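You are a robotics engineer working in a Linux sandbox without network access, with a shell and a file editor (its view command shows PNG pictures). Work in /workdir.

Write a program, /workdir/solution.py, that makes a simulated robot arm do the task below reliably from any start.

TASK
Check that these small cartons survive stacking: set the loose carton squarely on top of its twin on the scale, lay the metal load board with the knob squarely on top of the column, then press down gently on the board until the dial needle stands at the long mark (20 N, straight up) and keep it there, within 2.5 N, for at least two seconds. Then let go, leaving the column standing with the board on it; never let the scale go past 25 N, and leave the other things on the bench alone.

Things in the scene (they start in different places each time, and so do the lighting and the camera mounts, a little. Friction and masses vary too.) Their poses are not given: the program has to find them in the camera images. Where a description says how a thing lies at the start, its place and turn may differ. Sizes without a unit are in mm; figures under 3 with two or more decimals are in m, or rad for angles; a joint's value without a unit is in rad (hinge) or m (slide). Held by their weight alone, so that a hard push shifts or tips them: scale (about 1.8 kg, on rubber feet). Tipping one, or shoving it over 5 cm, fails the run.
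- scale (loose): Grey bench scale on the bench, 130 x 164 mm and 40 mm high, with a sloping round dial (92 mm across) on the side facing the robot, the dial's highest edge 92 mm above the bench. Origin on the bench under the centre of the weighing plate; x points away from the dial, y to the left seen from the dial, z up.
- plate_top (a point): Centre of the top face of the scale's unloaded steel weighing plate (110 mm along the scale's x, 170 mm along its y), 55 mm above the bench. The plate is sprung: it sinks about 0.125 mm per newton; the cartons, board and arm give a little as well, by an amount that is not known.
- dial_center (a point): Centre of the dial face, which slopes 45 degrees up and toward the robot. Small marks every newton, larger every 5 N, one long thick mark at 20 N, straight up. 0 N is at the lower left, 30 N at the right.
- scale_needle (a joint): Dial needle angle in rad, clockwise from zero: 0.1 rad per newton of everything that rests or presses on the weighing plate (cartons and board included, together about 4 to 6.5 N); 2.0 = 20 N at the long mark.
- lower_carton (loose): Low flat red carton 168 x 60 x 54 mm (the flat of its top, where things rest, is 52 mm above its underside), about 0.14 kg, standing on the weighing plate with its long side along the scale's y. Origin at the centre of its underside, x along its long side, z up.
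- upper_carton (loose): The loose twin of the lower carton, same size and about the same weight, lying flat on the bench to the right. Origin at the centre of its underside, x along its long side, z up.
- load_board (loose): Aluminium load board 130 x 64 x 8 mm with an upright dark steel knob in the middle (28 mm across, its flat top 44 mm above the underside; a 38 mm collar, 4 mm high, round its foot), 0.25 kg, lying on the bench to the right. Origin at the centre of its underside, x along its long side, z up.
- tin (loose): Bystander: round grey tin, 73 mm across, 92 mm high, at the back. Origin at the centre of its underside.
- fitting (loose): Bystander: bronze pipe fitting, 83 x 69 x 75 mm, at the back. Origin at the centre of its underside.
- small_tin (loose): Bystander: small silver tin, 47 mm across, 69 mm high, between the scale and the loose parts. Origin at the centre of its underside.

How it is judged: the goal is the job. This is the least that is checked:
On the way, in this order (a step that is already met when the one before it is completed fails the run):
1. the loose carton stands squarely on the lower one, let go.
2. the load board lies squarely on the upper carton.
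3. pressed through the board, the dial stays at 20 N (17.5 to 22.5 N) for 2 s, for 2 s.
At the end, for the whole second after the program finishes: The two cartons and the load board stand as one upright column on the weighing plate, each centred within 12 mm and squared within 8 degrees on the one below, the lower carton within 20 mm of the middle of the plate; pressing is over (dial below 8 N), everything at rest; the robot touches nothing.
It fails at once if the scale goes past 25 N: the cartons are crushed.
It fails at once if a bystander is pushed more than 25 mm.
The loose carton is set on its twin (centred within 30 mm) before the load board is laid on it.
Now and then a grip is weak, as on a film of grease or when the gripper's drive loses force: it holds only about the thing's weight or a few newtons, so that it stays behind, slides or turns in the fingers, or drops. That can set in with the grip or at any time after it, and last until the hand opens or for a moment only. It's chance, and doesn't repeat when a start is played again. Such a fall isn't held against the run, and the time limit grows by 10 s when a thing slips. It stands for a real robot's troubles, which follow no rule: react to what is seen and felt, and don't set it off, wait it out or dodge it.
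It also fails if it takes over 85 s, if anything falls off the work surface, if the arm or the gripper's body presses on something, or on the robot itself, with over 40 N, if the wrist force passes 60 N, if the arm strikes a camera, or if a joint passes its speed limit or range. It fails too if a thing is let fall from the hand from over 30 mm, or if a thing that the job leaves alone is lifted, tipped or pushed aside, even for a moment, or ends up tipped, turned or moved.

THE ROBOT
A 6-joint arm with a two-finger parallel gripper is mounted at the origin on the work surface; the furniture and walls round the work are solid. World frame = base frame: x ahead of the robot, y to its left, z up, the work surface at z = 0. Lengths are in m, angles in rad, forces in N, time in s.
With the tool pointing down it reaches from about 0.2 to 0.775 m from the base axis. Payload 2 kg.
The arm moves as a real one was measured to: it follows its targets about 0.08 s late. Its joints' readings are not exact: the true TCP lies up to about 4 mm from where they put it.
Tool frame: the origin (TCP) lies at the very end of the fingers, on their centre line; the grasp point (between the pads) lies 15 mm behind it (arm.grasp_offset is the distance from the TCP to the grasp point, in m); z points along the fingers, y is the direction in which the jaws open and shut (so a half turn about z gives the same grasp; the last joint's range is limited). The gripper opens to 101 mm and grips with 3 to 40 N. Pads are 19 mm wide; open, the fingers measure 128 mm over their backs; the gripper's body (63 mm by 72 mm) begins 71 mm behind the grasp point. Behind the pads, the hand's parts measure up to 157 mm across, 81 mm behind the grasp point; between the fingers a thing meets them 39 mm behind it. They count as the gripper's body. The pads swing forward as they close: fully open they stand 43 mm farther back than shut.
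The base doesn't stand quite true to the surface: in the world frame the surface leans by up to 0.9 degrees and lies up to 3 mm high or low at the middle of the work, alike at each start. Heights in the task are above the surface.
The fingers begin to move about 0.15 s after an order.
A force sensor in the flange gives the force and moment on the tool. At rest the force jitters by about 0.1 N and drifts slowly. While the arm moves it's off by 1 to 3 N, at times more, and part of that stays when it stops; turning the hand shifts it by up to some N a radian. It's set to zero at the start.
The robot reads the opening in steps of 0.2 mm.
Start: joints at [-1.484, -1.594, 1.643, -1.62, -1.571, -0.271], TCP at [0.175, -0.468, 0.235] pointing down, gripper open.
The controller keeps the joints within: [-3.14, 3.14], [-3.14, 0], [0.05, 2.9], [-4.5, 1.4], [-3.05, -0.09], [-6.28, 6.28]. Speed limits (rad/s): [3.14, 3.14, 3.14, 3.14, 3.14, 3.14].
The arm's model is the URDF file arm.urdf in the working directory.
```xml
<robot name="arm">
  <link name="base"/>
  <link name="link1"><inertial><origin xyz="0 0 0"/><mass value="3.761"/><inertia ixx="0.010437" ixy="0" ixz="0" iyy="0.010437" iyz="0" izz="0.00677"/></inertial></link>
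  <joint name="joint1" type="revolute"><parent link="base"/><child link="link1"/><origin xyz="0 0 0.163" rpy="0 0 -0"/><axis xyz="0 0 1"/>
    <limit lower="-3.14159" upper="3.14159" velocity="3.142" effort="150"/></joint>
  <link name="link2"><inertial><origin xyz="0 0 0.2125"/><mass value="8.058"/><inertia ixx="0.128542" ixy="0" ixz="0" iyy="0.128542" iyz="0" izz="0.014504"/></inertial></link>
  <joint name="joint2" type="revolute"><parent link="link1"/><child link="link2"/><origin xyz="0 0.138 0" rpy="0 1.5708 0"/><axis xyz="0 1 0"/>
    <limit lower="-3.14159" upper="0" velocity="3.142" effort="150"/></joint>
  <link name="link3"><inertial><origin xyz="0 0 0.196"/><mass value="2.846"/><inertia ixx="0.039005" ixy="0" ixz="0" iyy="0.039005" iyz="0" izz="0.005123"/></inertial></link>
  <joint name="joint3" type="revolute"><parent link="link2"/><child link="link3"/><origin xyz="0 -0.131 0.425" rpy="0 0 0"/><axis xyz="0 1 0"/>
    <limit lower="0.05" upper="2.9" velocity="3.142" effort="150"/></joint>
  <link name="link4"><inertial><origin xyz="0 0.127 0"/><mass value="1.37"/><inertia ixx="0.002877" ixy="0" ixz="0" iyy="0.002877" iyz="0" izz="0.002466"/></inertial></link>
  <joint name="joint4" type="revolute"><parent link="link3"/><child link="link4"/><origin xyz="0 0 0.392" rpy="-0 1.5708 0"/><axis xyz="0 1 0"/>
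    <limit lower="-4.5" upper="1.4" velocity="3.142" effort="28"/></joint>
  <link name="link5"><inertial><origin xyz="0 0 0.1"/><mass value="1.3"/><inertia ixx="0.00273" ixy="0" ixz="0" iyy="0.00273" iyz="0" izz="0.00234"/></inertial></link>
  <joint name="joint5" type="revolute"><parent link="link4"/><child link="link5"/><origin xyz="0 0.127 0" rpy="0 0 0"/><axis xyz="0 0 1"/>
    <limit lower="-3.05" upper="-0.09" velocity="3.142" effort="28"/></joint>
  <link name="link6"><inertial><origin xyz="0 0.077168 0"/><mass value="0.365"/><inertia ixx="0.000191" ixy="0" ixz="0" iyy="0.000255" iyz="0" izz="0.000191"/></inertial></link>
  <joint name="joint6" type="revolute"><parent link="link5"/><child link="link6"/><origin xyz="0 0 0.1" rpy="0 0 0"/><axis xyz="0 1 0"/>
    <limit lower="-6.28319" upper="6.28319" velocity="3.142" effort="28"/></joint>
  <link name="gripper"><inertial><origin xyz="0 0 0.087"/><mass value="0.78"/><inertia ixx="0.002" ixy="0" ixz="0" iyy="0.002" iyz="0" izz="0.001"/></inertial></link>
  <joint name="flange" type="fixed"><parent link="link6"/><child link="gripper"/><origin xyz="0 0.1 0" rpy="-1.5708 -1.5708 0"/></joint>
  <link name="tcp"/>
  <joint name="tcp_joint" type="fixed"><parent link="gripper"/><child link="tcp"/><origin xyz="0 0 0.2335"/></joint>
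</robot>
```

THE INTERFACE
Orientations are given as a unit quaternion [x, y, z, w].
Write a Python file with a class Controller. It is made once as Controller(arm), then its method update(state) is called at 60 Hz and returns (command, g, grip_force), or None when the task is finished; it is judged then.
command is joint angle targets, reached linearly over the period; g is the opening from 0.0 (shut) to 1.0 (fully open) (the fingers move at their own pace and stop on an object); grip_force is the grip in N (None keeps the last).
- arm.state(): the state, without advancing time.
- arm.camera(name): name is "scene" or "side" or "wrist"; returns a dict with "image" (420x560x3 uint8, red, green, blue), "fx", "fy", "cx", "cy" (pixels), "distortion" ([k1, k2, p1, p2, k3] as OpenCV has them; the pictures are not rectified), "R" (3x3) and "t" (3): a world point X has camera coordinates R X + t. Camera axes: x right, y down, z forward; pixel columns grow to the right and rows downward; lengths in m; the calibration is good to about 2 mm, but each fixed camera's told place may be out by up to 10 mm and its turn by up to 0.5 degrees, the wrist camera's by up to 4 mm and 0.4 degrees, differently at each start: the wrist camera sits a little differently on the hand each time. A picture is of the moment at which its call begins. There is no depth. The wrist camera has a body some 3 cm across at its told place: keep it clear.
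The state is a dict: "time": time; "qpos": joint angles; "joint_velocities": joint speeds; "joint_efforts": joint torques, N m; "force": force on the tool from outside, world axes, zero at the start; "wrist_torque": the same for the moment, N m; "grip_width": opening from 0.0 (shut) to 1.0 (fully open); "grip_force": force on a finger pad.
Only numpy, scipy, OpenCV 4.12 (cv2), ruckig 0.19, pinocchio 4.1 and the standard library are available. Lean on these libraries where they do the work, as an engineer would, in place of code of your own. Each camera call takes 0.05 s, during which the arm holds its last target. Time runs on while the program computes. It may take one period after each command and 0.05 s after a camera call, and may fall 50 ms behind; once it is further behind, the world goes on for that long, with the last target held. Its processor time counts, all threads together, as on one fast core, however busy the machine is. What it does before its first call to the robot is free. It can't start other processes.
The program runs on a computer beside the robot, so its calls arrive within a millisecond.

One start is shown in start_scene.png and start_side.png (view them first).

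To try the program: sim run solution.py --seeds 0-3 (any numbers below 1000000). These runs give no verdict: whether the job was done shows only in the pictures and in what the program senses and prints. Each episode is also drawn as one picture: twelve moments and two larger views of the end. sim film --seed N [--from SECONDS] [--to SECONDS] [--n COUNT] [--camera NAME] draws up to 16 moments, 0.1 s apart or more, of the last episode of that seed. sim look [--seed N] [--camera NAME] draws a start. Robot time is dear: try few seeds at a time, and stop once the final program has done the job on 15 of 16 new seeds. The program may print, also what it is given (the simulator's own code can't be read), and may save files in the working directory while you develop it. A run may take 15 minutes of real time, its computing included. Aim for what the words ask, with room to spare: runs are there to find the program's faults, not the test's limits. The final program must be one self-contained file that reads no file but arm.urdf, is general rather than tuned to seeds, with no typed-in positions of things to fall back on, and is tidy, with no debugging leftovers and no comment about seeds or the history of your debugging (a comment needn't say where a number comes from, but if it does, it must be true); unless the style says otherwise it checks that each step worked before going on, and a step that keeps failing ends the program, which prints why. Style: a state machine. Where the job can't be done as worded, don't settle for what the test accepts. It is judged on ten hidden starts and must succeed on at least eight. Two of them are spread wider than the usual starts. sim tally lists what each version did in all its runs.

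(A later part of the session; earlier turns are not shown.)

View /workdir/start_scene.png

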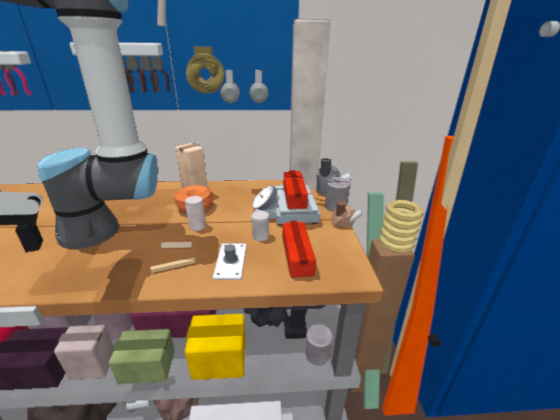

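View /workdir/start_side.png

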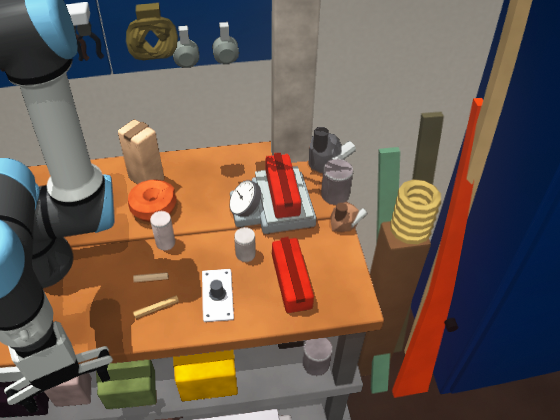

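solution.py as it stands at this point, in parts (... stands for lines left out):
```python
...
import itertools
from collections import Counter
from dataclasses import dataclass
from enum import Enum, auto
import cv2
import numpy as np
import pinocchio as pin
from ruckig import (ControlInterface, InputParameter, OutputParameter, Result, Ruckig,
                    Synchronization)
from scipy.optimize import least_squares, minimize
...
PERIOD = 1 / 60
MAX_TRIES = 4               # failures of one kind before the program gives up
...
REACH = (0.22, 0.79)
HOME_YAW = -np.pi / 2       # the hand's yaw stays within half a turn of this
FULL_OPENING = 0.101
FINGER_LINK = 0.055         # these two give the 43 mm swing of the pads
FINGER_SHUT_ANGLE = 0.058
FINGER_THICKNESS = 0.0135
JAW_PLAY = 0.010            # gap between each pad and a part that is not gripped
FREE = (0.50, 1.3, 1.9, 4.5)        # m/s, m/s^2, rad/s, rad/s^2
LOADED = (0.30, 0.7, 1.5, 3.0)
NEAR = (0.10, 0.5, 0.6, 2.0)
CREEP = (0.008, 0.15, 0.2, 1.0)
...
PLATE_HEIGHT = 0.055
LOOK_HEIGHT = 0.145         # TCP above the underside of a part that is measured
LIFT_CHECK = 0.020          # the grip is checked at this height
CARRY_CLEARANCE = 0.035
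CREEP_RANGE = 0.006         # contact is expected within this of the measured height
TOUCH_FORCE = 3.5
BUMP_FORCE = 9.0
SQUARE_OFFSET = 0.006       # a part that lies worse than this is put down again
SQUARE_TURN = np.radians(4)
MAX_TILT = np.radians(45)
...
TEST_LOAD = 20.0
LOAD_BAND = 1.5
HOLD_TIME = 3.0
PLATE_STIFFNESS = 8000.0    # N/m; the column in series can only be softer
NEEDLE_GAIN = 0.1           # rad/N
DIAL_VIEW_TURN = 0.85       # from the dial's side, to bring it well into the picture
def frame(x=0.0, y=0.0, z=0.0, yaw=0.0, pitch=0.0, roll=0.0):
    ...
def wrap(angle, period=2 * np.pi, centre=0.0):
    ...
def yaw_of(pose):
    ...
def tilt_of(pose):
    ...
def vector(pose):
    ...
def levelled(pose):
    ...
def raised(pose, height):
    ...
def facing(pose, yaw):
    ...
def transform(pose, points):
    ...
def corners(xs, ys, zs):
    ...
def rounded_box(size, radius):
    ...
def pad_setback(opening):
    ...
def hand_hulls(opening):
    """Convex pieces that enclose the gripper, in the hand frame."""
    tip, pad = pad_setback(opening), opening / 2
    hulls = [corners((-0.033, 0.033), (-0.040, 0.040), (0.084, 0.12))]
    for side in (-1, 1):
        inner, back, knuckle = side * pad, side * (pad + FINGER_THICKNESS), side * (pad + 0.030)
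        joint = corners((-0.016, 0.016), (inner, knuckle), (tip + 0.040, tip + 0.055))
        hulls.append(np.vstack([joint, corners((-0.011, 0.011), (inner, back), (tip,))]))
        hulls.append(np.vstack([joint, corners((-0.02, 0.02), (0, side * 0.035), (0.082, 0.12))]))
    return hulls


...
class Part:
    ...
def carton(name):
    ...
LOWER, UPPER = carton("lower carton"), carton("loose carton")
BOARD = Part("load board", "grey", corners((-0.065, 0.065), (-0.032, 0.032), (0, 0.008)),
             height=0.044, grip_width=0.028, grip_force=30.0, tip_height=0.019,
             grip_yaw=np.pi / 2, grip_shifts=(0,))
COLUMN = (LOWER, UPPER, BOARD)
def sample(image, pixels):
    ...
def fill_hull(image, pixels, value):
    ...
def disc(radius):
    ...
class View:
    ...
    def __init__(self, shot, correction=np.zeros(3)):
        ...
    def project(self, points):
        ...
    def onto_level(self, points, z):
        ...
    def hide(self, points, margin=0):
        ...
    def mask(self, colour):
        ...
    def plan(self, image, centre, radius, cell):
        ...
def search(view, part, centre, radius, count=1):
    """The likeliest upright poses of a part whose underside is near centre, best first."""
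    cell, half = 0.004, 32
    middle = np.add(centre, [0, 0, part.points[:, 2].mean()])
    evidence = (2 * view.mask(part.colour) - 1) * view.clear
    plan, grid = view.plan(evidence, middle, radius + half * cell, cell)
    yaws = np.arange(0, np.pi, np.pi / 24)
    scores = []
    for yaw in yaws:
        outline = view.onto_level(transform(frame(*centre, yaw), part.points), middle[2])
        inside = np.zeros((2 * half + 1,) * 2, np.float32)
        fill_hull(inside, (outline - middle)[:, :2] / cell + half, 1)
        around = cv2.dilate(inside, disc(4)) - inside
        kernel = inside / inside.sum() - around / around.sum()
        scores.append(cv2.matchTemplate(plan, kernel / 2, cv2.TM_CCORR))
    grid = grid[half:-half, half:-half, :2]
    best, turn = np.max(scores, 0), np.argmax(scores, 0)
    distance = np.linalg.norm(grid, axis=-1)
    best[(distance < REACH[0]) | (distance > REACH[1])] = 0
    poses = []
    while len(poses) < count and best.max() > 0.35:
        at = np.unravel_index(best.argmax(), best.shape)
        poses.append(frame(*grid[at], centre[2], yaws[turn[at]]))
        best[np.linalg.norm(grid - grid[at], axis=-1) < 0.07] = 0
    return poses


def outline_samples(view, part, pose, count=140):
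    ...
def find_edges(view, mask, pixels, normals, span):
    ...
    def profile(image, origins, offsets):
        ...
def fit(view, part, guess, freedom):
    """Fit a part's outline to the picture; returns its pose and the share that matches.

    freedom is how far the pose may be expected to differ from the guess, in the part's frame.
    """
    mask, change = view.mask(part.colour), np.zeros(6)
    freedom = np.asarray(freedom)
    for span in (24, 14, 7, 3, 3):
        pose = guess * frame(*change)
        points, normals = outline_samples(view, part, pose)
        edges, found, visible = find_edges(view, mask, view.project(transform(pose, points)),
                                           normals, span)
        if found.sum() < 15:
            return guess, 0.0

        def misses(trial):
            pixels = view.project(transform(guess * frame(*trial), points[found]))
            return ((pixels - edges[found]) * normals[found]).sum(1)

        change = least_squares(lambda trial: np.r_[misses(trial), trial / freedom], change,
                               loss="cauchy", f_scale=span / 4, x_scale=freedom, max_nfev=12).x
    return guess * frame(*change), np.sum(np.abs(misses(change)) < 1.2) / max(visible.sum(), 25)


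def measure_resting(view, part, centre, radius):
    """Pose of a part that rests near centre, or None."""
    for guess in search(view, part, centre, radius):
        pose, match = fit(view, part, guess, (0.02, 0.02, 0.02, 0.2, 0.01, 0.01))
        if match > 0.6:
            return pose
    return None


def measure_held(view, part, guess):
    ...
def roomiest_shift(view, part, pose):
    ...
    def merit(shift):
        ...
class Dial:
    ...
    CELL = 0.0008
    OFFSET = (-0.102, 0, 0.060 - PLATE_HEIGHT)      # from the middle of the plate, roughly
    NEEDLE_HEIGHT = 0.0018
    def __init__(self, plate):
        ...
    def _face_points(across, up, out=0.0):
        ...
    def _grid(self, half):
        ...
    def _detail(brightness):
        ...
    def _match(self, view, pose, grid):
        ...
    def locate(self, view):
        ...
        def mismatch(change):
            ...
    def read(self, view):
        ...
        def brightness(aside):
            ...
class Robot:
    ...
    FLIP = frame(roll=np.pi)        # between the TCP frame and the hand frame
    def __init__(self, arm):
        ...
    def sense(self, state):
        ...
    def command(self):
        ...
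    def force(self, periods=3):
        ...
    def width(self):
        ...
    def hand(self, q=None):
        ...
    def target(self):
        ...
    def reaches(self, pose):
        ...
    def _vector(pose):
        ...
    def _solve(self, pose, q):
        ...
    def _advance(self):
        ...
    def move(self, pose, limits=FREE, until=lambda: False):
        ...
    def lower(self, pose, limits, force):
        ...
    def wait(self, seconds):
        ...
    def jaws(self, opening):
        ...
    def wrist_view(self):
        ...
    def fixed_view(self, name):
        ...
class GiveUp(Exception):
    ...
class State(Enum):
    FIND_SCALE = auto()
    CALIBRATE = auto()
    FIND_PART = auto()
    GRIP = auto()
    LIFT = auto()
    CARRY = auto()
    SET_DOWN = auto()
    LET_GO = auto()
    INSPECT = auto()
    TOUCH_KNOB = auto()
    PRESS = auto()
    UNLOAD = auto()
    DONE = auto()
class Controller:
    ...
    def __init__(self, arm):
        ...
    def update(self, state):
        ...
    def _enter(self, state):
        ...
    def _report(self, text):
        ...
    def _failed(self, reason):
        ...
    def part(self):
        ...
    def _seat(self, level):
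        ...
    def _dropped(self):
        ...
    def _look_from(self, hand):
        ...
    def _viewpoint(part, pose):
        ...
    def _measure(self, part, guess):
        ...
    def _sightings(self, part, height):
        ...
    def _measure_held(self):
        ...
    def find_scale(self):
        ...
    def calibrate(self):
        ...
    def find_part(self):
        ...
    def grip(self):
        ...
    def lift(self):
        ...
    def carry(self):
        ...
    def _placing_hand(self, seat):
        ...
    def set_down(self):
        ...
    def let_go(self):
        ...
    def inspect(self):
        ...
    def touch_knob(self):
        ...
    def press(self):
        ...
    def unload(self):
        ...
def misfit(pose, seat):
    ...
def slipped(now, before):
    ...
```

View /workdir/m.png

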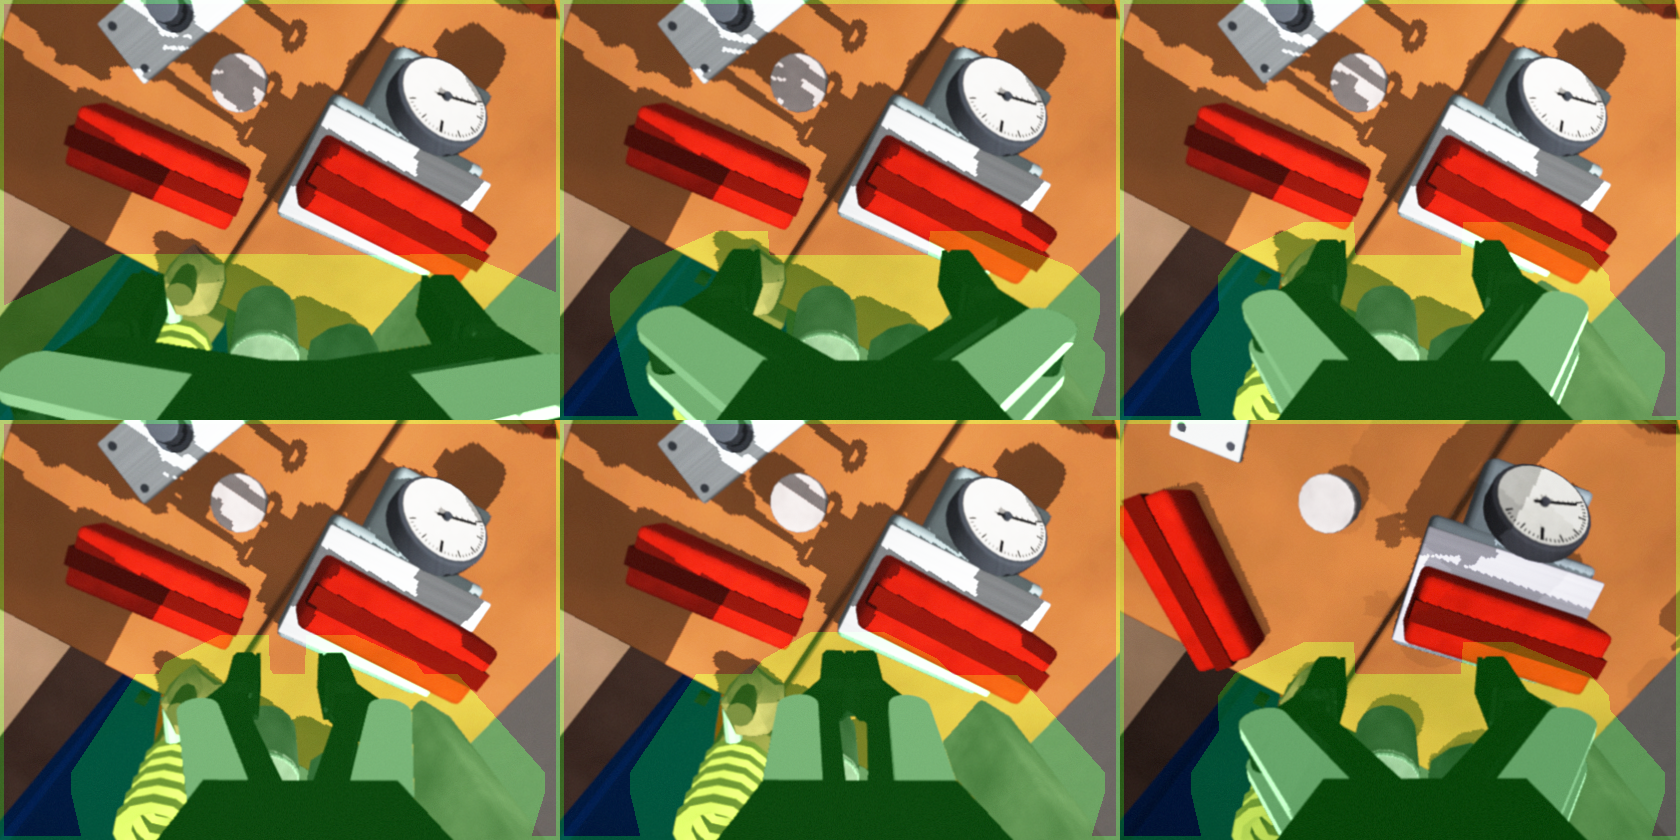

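```bash
cd /workdir; python - <<'E'
s=open('solution.py').read()
def rep(a,b):
    global s
    assert s.count(a)==1,a
    s=s.replace(a,b)
rep('''"""Convex pieces that enclose the gripper, in the hand frame."""''','''"""Convex pieces, in the hand frame, that cover the gripper in the wrist picture."""''')
rep("corners((-0.033, 0.033), (-0.040, 0.040), (0.084, 0.12))","corners((-0.03, 0.008), (-0.045, 0.045), (0.084, 0.12))")
rep("corners((-0.016, 0.016), (inner, knuckle), (tip + 0.040, tip + 0.055))","corners((-0.014, 0.014), (inner, knuckle), (tip + 0.043, tip + 0.055))")
rep("corners((-0.02, 0.02), (0, side * 0.035), (0.082, 0.12))","corners((-0.03, 0.008), (0, side * 0.045), (0.084, 0.12))")
rep('''    poses = []
    while len(poses) < count and best.max() > 0.35:
        at = np.unravel_index(best.argmax(), best.shape)
        poses.append(frame(*grid[at], centre[2], yaws[turn[at]]))
        best[np.linalg.norm(grid - grid[at], axis=-1) < 0.07] = 0
    return poses
''','''    peaks = zip(*np.nonzero((best == cv2.dilate(best, disc(12))) & (best > 0.35)))
    return [frame(*grid[at], centre[2], yaws[turn[at]])
            for at in sorted(peaks, key=lambda at: -best[at])[:count]]
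''')
rep('''        change = least_squares(lambda trial: np.r_[misses(trial), trial / freedom], change,
                               loss="cauchy", f_scale=span / 4, x_scale=freedom, max_nfev=12).x
''','''        def residuals(trial):
            miss = misses(trial) / (span / 4)
            return np.r_[np.sign(miss) * np.sqrt(np.log1p(miss ** 2)), trial / freedom]

        change = least_squares(residuals, change, x_scale=freedom, max_nfev=12).x
''')
rep("(0.02, 0.02, 0.02, 0.2, 0.01, 0.01)","(0.02, 0.02, 0.02, 0.2, 0.005, 0.005)")
open('solution.py','w').write(s)
E
cat > dev/rec.py <<'E'

# ---- development recorder
import pickle as _pk
_C=Controller
class _Arm:
    def __init__(s,a,o): s.a=a; s.o=o
    def state(s): return s.a.state()
    def camera(s,n):
        st=s.a.state(); c=s.a.camera(n); d=dict(c); d.update(name=n,q=st['qpos'],w=st['grip_width'],time=st['time'],st=s.o.state.name); s.o.shots.append(d); return c
def _wrapfit(f):
    def g(view,part,guess,fr):
        p,m=f(view,part,guess,fr); _FITS.append((len(_ME[0].shots)-1,part.name,vector(p),m,tuple(fr))); return p,m
    return g
_FITS=[];_ME=[]; fit=_wrapfit(fit)
class Controller(_C):
    def __init__(s,arm):
        s.shots=[]; s.log=[]; s.reads=[]; _ME.append(s)
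        super().__init__(_Arm(arm,s))
    def _enter(s,st):
        if st.name in('DONE',) or VERBOSE: return super()._enter(st)
        s.state=st; s.activity=getattr(s,st.name.lower())()
    def inject(s,st,r): return r
    def update(s,st):
        r=super().update(st)
        if r is not None: r=s.inject(st,r)
        s.log.append((st['time'],s.state.name,st['force'],st['grip_width'],st['grip_force'],vector(s.robot.hand(st['qpos'])),vector(s.robot.target())))
        if r is None:
            k=int(s.shots[0]['image'].sum())%100000
            print('rec',k,'cam err',s.robot.camera_error.round(4),'min match',round(min(f[3] for f in _FITS),2))
            _pk.dump(dict(shots=s.shots,log=s.log,fits=_FITS,cam=s.robot.camera_error,plate=vector(s.plate) if s.plate else None,dial=vector(s.dial.pose) if s.dial else None,off=s.force_offset),open(f'data/r_{k}.pkl','wb'))
        return r
VERBOSE=False
E
cat > dev/go.sh <<'E'
cat solution.py dev/rec.py $2 > dev/run.py; sim run dev/run.py --seeds $1
E
echo VERBOSE=True > dev/v.py; sh dev/go.sh 2 dev/v.py
```

```text
seed 2: ran (40.83 s, 0.22 s of it while the program computed)
  peaks (forces smoothed over 0.04 s; joint_speed as a share of its limit): {'wrist_N': 14.81, 'joint_speed': 0.69}
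  printed:
      0.0 s  FIND_SCALE
      2.0 s  CALIBRATE
      3.6 s  FIND_PART
      5.9 s  GRIP
      8.4 s  LIFT
      9.1 s  CARRY
     11.4 s  SET_DOWN
     11.4 s  the loose carton has moved in the fingers
     13.1 s  LET_GO
     14.9 s  INSPECT
     15.2 s  loose carton: 0.6 mm and 0.0 degrees off its seat
     15.2 s  FIND_PART
     16.7 s  GRIP
     19.1 s  LIFT
     19.8 s  CARRY
     22.5 s  SET_DOWN
     25.0 s  LET_GO
     26.9 s  INSPECT
     27.2 s  load board: 0.6 mm and 0.0 degrees off its seat
     27.2 s  TOUCH_KNOB
     29.4 s  the column weighs 5.1 N
     30.6 s  PRESS
     35.4 s  held 19.0 to 19.9 N for 3.0 s
     35.4 s  UNLOAD
     38.2 s  INSPECT
     39.4 s  load board: 0.6 mm and 0.0 degrees off its seat
     39.4 s  DONE
    rec 19148 cam err [0.0024 0.0012 0.    ] min match 0.92
seed 2 drawn, picture: /workdir/pics/film_4_2.png
1 run
```

View /workdir/pics/film_4_2.png

```bash
cd /workdir; cat > dev/show.py <<'E'
import sys,pickle; sys.path.insert(0,'.')
from solution import *
np.set_printoptions(precision=4,suppress=True,linewidth=160)
class A:
    def state(s): return dict(time=0,qpos=s.c['q'],grip_width=s.c['w'],force=np.zeros(3))
    def camera(s,n): return s.c
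def load(k):
    d=pickle.load(open(f'data/r_{k}.pkl','rb')); a=A(); a.c=d['shots'][0]; R=Robot(a)
    def view(i):
        a.c=d['shots'][i]; R.camera_error=d['cam']*(a.c['st'] not in('FIND_SCALE','CALIBRATE'))
        return R.wrist_view() if a.c['name']=='wrist' else (View(a.c),None)
    return d,view
if __name__=='__main__':
    d,view=load(sys.argv[1]); ims=[]; t0,t1=[float(x) for x in sys.argv[2:4]] or (0,99)
    for i,n,p,m,fr in d['fits']:
        c=d['shots'][i]
        if not t0<=c['time']<=t1: continue
        v,h=view(i); part=[q for q in COLUMN if q.name==n][0]
        print(i,round(c['time'],1),c['st'],n,p,'held',vector(h.actInv(frame(*p))),round(m,2),round(c['w']*101,1))
        im=v.image.copy(); im[...,1]+=25*(1-v.clear); im=np.ascontiguousarray(im[...,::-1].clip(0,255).astype('u1'))
        for u in v.project(transform(frame(*p),outline_samples(v,part,frame(*p))[0])): cv2.circle(im,tuple(np.round(u).astype(int).tolist()),1,(0,255,0),-1)
        cv2.putText(im,f"{c['time']:.1f} {c['st']} {m:.2f}",(5,410),0,.6,(255,255,0),2); ims.append(im)
    ims=ims[:16]; ims+=[ims[0]*0]*(-len(ims)%4)
    cv2.imwrite('m.png',cv2.resize(np.vstack([np.hstack(ims[i:i+4]) for i in range(0,len(ims),4)]),None,fx=.8,fy=.8,interpolation=cv2.INTER_AREA))
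E
python dev/show.py 19148
python - <<'E'
import sys; sys.path.insert(0,'dev')
from show import *
d,view=load(19148)
for l in d['log']:
    if l[1] in('SET_DOWN','LET_GO','TOUCH_KNOB') and l[0]>11 and int(l[0]*60+.5)%6==0 and (l[0]<14 or 22<l[0]<26 or l[0]>29): print(round(l[0],2),l[1],l[2].round(1),round(l[3]*101,1),round(l[4],1),l[5][2].round(4),l[6][2].round(4))
D=Dial(frame(*d['plate'])); print(vector(frame(*d['plate']).actInv(frame(*d['dial'])))); D.pose=frame(*d['dial']); T=np.array([l[0] for l in d['log']]); out=[]
for i,c in enumerate(d['shots']):
    if c['st'] in('PRESS','TOUCH_KNOB'):
        v,h=view(i); j=np.searchsorted(T,c['time']); print(round(c['time'],2),round(D.read(v),2),round(np.mean([l[2][2] for l in d['log'][j-4:j]])+d['off'],2),h.translation[2].round(5))
        g=np.arange(-200,201)*.00025; f=sample(v.image,v.project(transform(D.pose,D._face_points(*np.meshgrid(g,-g)))))[...,::-1].astype('u1').copy()
        for r in (.0425,.0385,.026): cv2.circle(f,(200,200),int(r/.00025),(0,255,0))
        for n in range(0,31,5): a=(n-20)*.1; cv2.line(f,(200,200),(int(200+120*np.sin(a)),int(200-120*np.cos(a))),(0,0,255))
        out.append(f)
cv2.imwrite('m2.png',np.hstack([out[0],out[3],out[-1],v.image[:400,:,::-1].astype('u1')]))
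E
```

View /workdir/m.png

View /workdir/m2.png

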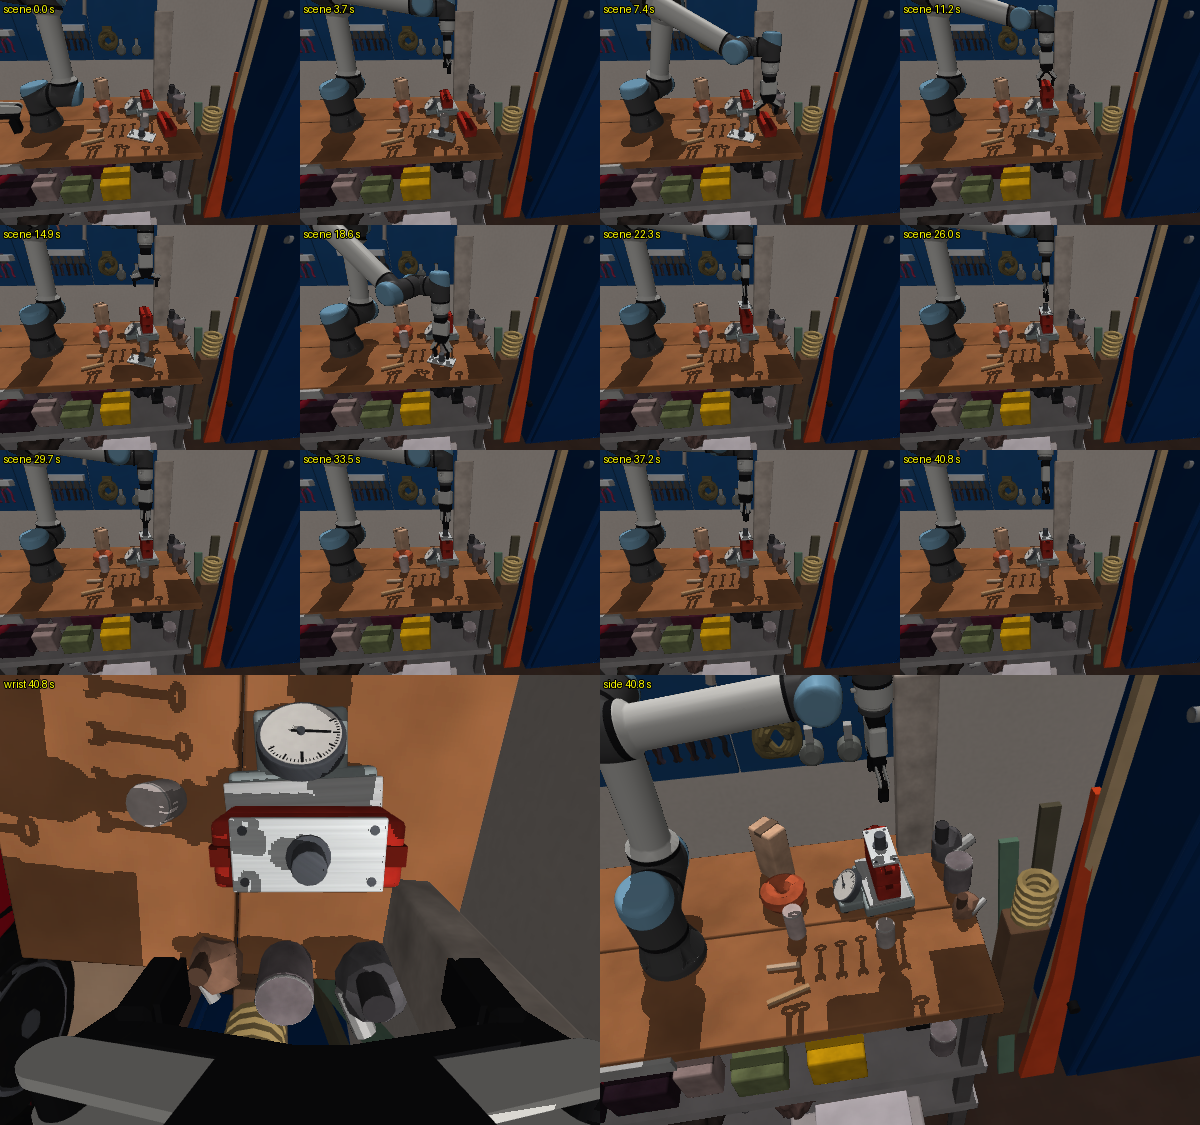

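```text
1 2.0 FIND_SCALE lower carton [0.5235 0.1289 0.0534 1.6496 0.0057 0.0014] held [ 0.0058 -0.0104 -0.1465  3.0894  0.0057  0.0013] 1.0 100.9
2 3.6 CALIBRATE lower carton [ 0.5272  0.1283  0.0523  1.6491  0.0012 -0.0004] held [ 0.0067  0.0069 -0.1477 -1.6234  0.0013 -0.0005] 0.99 100.9
4 5.3 FIND_PART loose carton [ 0.6188 -0.0671  0.0007  1.6977  0.007   0.0016] held [ 0.0097 -0.0115 -0.1442  3.1378  0.0071  0.0015] 1.0 100.9
5 5.9 FIND_PART loose carton [ 0.6188 -0.067   0.0006  1.6974  0.0052  0.0007] held [-0.0001 -0.     -0.1452  3.1413  0.0052  0.0007] 0.99 100.9
7 8.4 GRIP loose carton [ 0.6195 -0.0668 -0.0003  1.6977  0.0046 -0.0004] held [-0.0001  0.0005 -0.011  -3.1413  0.0044  0.    ] 1.0 59.8
8 9.1 LIFT loose carton [ 0.6192 -0.0668  0.0192  1.6964  0.004   0.0001] held [-0.0001  0.0004 -0.0112  3.1407  0.0041 -0.    ] 0.98 59.9
9 11.4 SET_DOWN loose carton [0.5249 0.1264 0.1171 1.6487 0.0113 0.0003] held [ 0.0004  0.0004 -0.0344  3.1395  0.0155 -0.    ] 1.0 59.0
10 15.2 INSPECT loose carton [0.5245 0.1264 0.1048 1.6493 0.0021 0.0006] held [ 0.0002 -0.0005 -0.1456  3.1412  0.002   0.0006] 1.0 100.9
12 16.7 FIND_PART load board [ 0.4914 -0.1253 -0.0065  2.7407 -0.0019  0.005 ] held [ 0.0085 -0.0068 -0.1515 -1.5789 -0.0018  0.005 ] 0.99 100.9
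13 19.1 GRIP load board [ 0.492  -0.1254 -0.0046  2.7392  0.0008 -0.0022] held [-0.0002  0.0003 -0.0147 -1.5724 -0.0001 -0.0023] 0.99 27.1
14 19.8 LIFT load board [ 0.4916 -0.1251  0.0151  2.7378 -0.0005 -0.0049] held [-0.0003  0.0002 -0.0146 -1.5738 -0.0003 -0.0049] 0.96 27.1
15 22.5 SET_DOWN load board [ 0.5246  0.1264  0.1915  1.6519 -0.0002  0.0182] held [-0.0005  0.0003 -0.0146 -1.5719 -0.0004  0.0127] 0.92 27.1
16 27.2 INSPECT load board [ 0.5239  0.1266  0.1525  1.6501 -0.001   0.0063] held [ 0.0006 -0.0003 -0.1493 -1.57   -0.001   0.0062] 1.0 100.9
41 39.4 INSPECT load board [ 0.5239  0.1266  0.1526  1.6502 -0.0012  0.0065] held [ 0.0006 -0.0003 -0.1492 -1.57   -0.0012  0.0065] 1.0 100.9
11.5 SET_DOWN [-0.5 -1.5 -1.3] 59.0 24.4 0.1515 0.1516
11.6 SET_DOWN [-0.5 -1.1 -1.2] 59.0 24.4 0.1514 0.1502
11.7 SET_DOWN [-0.1 -1.1 -0.9] 59.0 24.4 0.1498 0.1471
11.8 SET_DOWN [-0.2 -0.6 -0.6] 59.0 24.4 0.147 0.1459
11.9 SET_DOWN [-0.2 -0.8 -0.9] 59.0 24.4 0.1458 0.1458
12.0 SET_DOWN [ 0.1 -0.8 -0.8] 59.0 24.4 0.1457 0.1458
12.1 SET_DOWN [ 0.1 -0.8 -0.9] 59.0 24.4 0.1457 0.1455
12.2 SET_DOWN [-0.  -0.9 -0.8] 59.0 24.4 0.1454 0.1448
12.3 SET_DOWN [ 0.1 -0.7 -0.8] 59.0 24.4 0.1446 0.144
12.4 SET_DOWN [-0.  -0.7 -0.7] 59.0 24.4 0.1438 0.1432
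12.5 SET_DOWN [ 0.1 -1.3 -1.3] 59.0 24.4 0.143 0.1424
12.6 SET_DOWN [-0.4 -1.2 -1.4] 59.0 24.4 0.1422 0.1416
12.7 SET_DOWN [-0.3 -1.5 -0.5] 59.0 24.4 0.1414 0.1408
12.8 SET_DOWN [-0.2 -0.6 -1. ] 59.0 24.4 0.1406 0.14
12.9 SET_DOWN [-0.6 -0.5 -0.5] 59.0 24.4 0.1398 0.1392
13.0 SET_DOWN [-0.3 -0.4  0.1] 59.0 24.4 0.1391 0.1384
13.1 SET_DOWN [-1.2 -0.2  4.2] 59.0 24.7 0.1384 0.1376
13.2 LET_GO [-2.6 -0.3  6.7] 59.0 24.9 0.138 0.1376
13.3 LET_GO [-0.2 -0.5  1.2] 60.3 0.0 0.138 0.1376
13.4 LET_GO [-0.5 -1.2  0.9] 72.5 0.0 0.1376 0.1376
13.5 LET_GO [-0.4 -1.2  0.5] 79.9 0.0 0.1376 0.1376
13.6 LET_GO [-0.6 -1.2  0.5] 80.1 0.0 0.1376 0.1376
13.7 LET_GO [-0.5 -1.4 -0.1] 80.1 0.0 0.1378 0.1398
13.8 LET_GO [-0.2 -1.1 -1. ] 80.1 0.0 0.1405 0.1483
13.9 LET_GO [ 0.1 -0.4 -0.6] 80.1 0.0 0.1493 0.1634
22.6 SET_DOWN [-3.5 -1.8 -2.8] 27.1 27.1 0.2062 0.2064
22.7 SET_DOWN [-3.4 -1.6 -2.1] 27.1 27.1 0.206 0.2049
22.8 SET_DOWN [-3.5 -1.3 -1.8] 27.1 27.1 0.2043 0.2011
22.9 SET_DOWN [-3.2 -1.1 -1.8] 27.1 27.1 0.2006 0.1971
23.0 SET_DOWN [-3.7 -1.1 -1.7] 27.1 27.1 0.1966 0.1931
23.1 SET_DOWN [-3.4 -0.9 -2. ] 27.1 27.1 0.1926 0.1891
23.2 SET_DOWN [-2.8 -0.7 -1.9] 27.1 27.1 0.1886 0.1851
23.3 SET_DOWN [-3.3 -0.5 -1.9] 27.1 27.1 0.1846 0.1811
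23.4 SET_DOWN [-3.1 -0.3 -2. ] 27.1 27.1 0.1807 0.1779
23.5 SET_DOWN [-3.4 -1.3 -1.8] 27.1 27.1 0.1778 0.1774
23.6 SET_DOWN [-3.3 -0.9 -1.8] 27.1 27.1 0.1772 0.1774
23.7 SET_DOWN [-3.2 -0.8 -1.6] 27.1 27.1 0.1772 0.1774
23.8 SET_DOWN [-3.  -0.9 -1.4] 27.1 27.1 0.1771 0.1769
23.9 SET_DOWN [-3.2 -0.7 -1.2] 27.1 27.1 0.1766 0.1761
24.0 SET_DOWN [-3.  -0.7 -1.9] 27.1 27.1 0.1758 0.1753
24.1 SET_DOWN [-2.8 -0.8 -1.8] 27.1 27.1 0.175 0.1745
24.2 SET_DOWN [-2.7 -0.9 -1.5] 27.1 27.1 0.1742 0.1737
24.3 SET_DOWN [-2.9 -0.9 -1.9] 27.1 27.1 0.1734 0.1729
24.4 SET_DOWN [-2.9 -1.3 -2.1] 27.1 27.1 0.1726 0.1721
24.5 SET_DOWN [-2.8 -1.1 -2. ] 27.1 27.1 0.1718 0.1713
24.6 SET_DOWN [-2.8 -0.9 -1.7] 27.1 27.1 0.171 0.1705
24.7 SET_DOWN [-2.8 -1.4 -2.2] 27.1 27.1 0.1702 0.1697
24.8 SET_DOWN [-3.1 -0.9 -2.1] 27.1 27.1 0.1694 0.1689
24.9 SET_DOWN [-3.2 -0.9 -0. ] 27.1 27.3 0.1686 0.1681
25.0 SET_DOWN [-3.9 -0.5  3. ] 27.1 27.6 0.168 0.1674
25.1 LET_GO [-4.4 -0.7  4.8] 27.1 27.7 0.1678 0.1674
25.2 LET_GO [-2.9 -0.8 -0.1] 30.0 0.0 0.1677 0.1674
25.3 LET_GO [-3.  -0.8 -0. ] 42.5 0.0 0.1674 0.1674
25.4 LET_GO [-3.  -0.8  0.1] 48.0 0.0 0.1675 0.1674
25.5 LET_GO [-3.1 -0.9 -0. ] 48.0 0.0 0.1674 0.1675
25.6 LET_GO [-3.1 -1.2 -0.1] 48.0 0.0 0.1677 0.1706
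25.7 LET_GO [-3.5 -1.  -0.3] 48.0 0.0 0.1713 0.1802
25.8 LET_GO [-3.7 -0.4 -1. ] 48.0 0.0 0.1813 0.1961
25.9 LET_GO [-2.8 -1.4 -1.2] 48.0 0.0 0.1972 0.214
29.1 TOUCH_KNOB [-1.1 -1.9  0.1] -0.0 0.0 0.207 0.2065
29.2 TOUCH_KNOB [-1.5 -1.8  0.7] -0.0 0.0 0.2065 0.2065
29.3 TOUCH_KNOB [-1.6 -2.   0.5] -0.0 0.0 0.2065 0.2065
29.4 TOUCH_KNOB [-1.6 -1.6  0.5] -0.0 0.0 0.2065 0.2065
29.6 TOUCH_KNOB [-1.8 -1.9  0.7] -0.0 0.0 0.2065 0.2063
29.7 TOUCH_KNOB [-1.4 -1.6  0.5] -0.0 0.0 0.2062 0.2056
29.8 TOUCH_KNOB [-1.8 -1.8  0.5] -0.0 0.0 0.2055 0.2048
29.9 TOUCH_KNOB [-2.2 -1.6  0.1] -0.0 0.0 0.2047 0.204
30.0 TOUCH_KNOB [-2.1 -1.8  0.7] -0.0 0.0 0.2039 0.2032
30.1 TOUCH_KNOB [-1.6 -1.6  0.1] -0.0 0.0 0.2031 0.2024
30.2 TOUCH_KNOB [-1.5 -1.1  0.3] -0.0 0.0 0.2023 0.2016
30.3 TOUCH_KNOB [-1.4 -1.   0.3] -0.0 0.0 0.2015 0.2008
30.4 TOUCH_KNOB [-1.5 -1.3  0.3] -0.0 0.0 0.2007 0.2
30.5 TOUCH_KNOB [-2.1 -1.6  2.4] -0.0 1.1 0.2 0.1992
[-0.1028 -0.0047 -0.0036  0.0441 -0.      0.    ]
29.42 5.13 5.12 0.20651
30.73 12.46 12.1 0.19922
31.18 15.17 14.79 0.19886
31.6 17.17 16.57 0.1986
31.98 18.26 17.51 0.19843
32.33 18.99 18.23 0.19833
32.65 19.37 18.82 0.19827
32.95 19.6 18.91 0.19824
33.23 19.76 19.18 0.19821
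33.37 19.75 19.11 0.1982
33.5 19.75 19.1 0.19824
33.63 19.75 19.15 0.19822
33.77 19.75 19.15 0.19822
33.9 19.75 19.19 0.1982
34.03 19.75 19.18 0.19822
34.17 19.75 19.17 0.1982
34.3 19.75 19.17 0.19825
34.43 19.76 19.13 0.19821
34.57 19.75 19.11 0.19822
34.85 19.88 19.14 0.19822
34.98 19.87 19.11 0.19821
35.12 19.87 19.14 0.19821
35.25 19.88 19.07 0.19822
35.38 19.87 19.07 0.19821
Traceback (most recent call last):
  File "<stdin>", line 14, in <module>
ValueError: all the input array dimensions except for the concatenation axis must match exactly, but along dimension 0, the array at index 0 has size 401 and the array at index 3 has size 400
```

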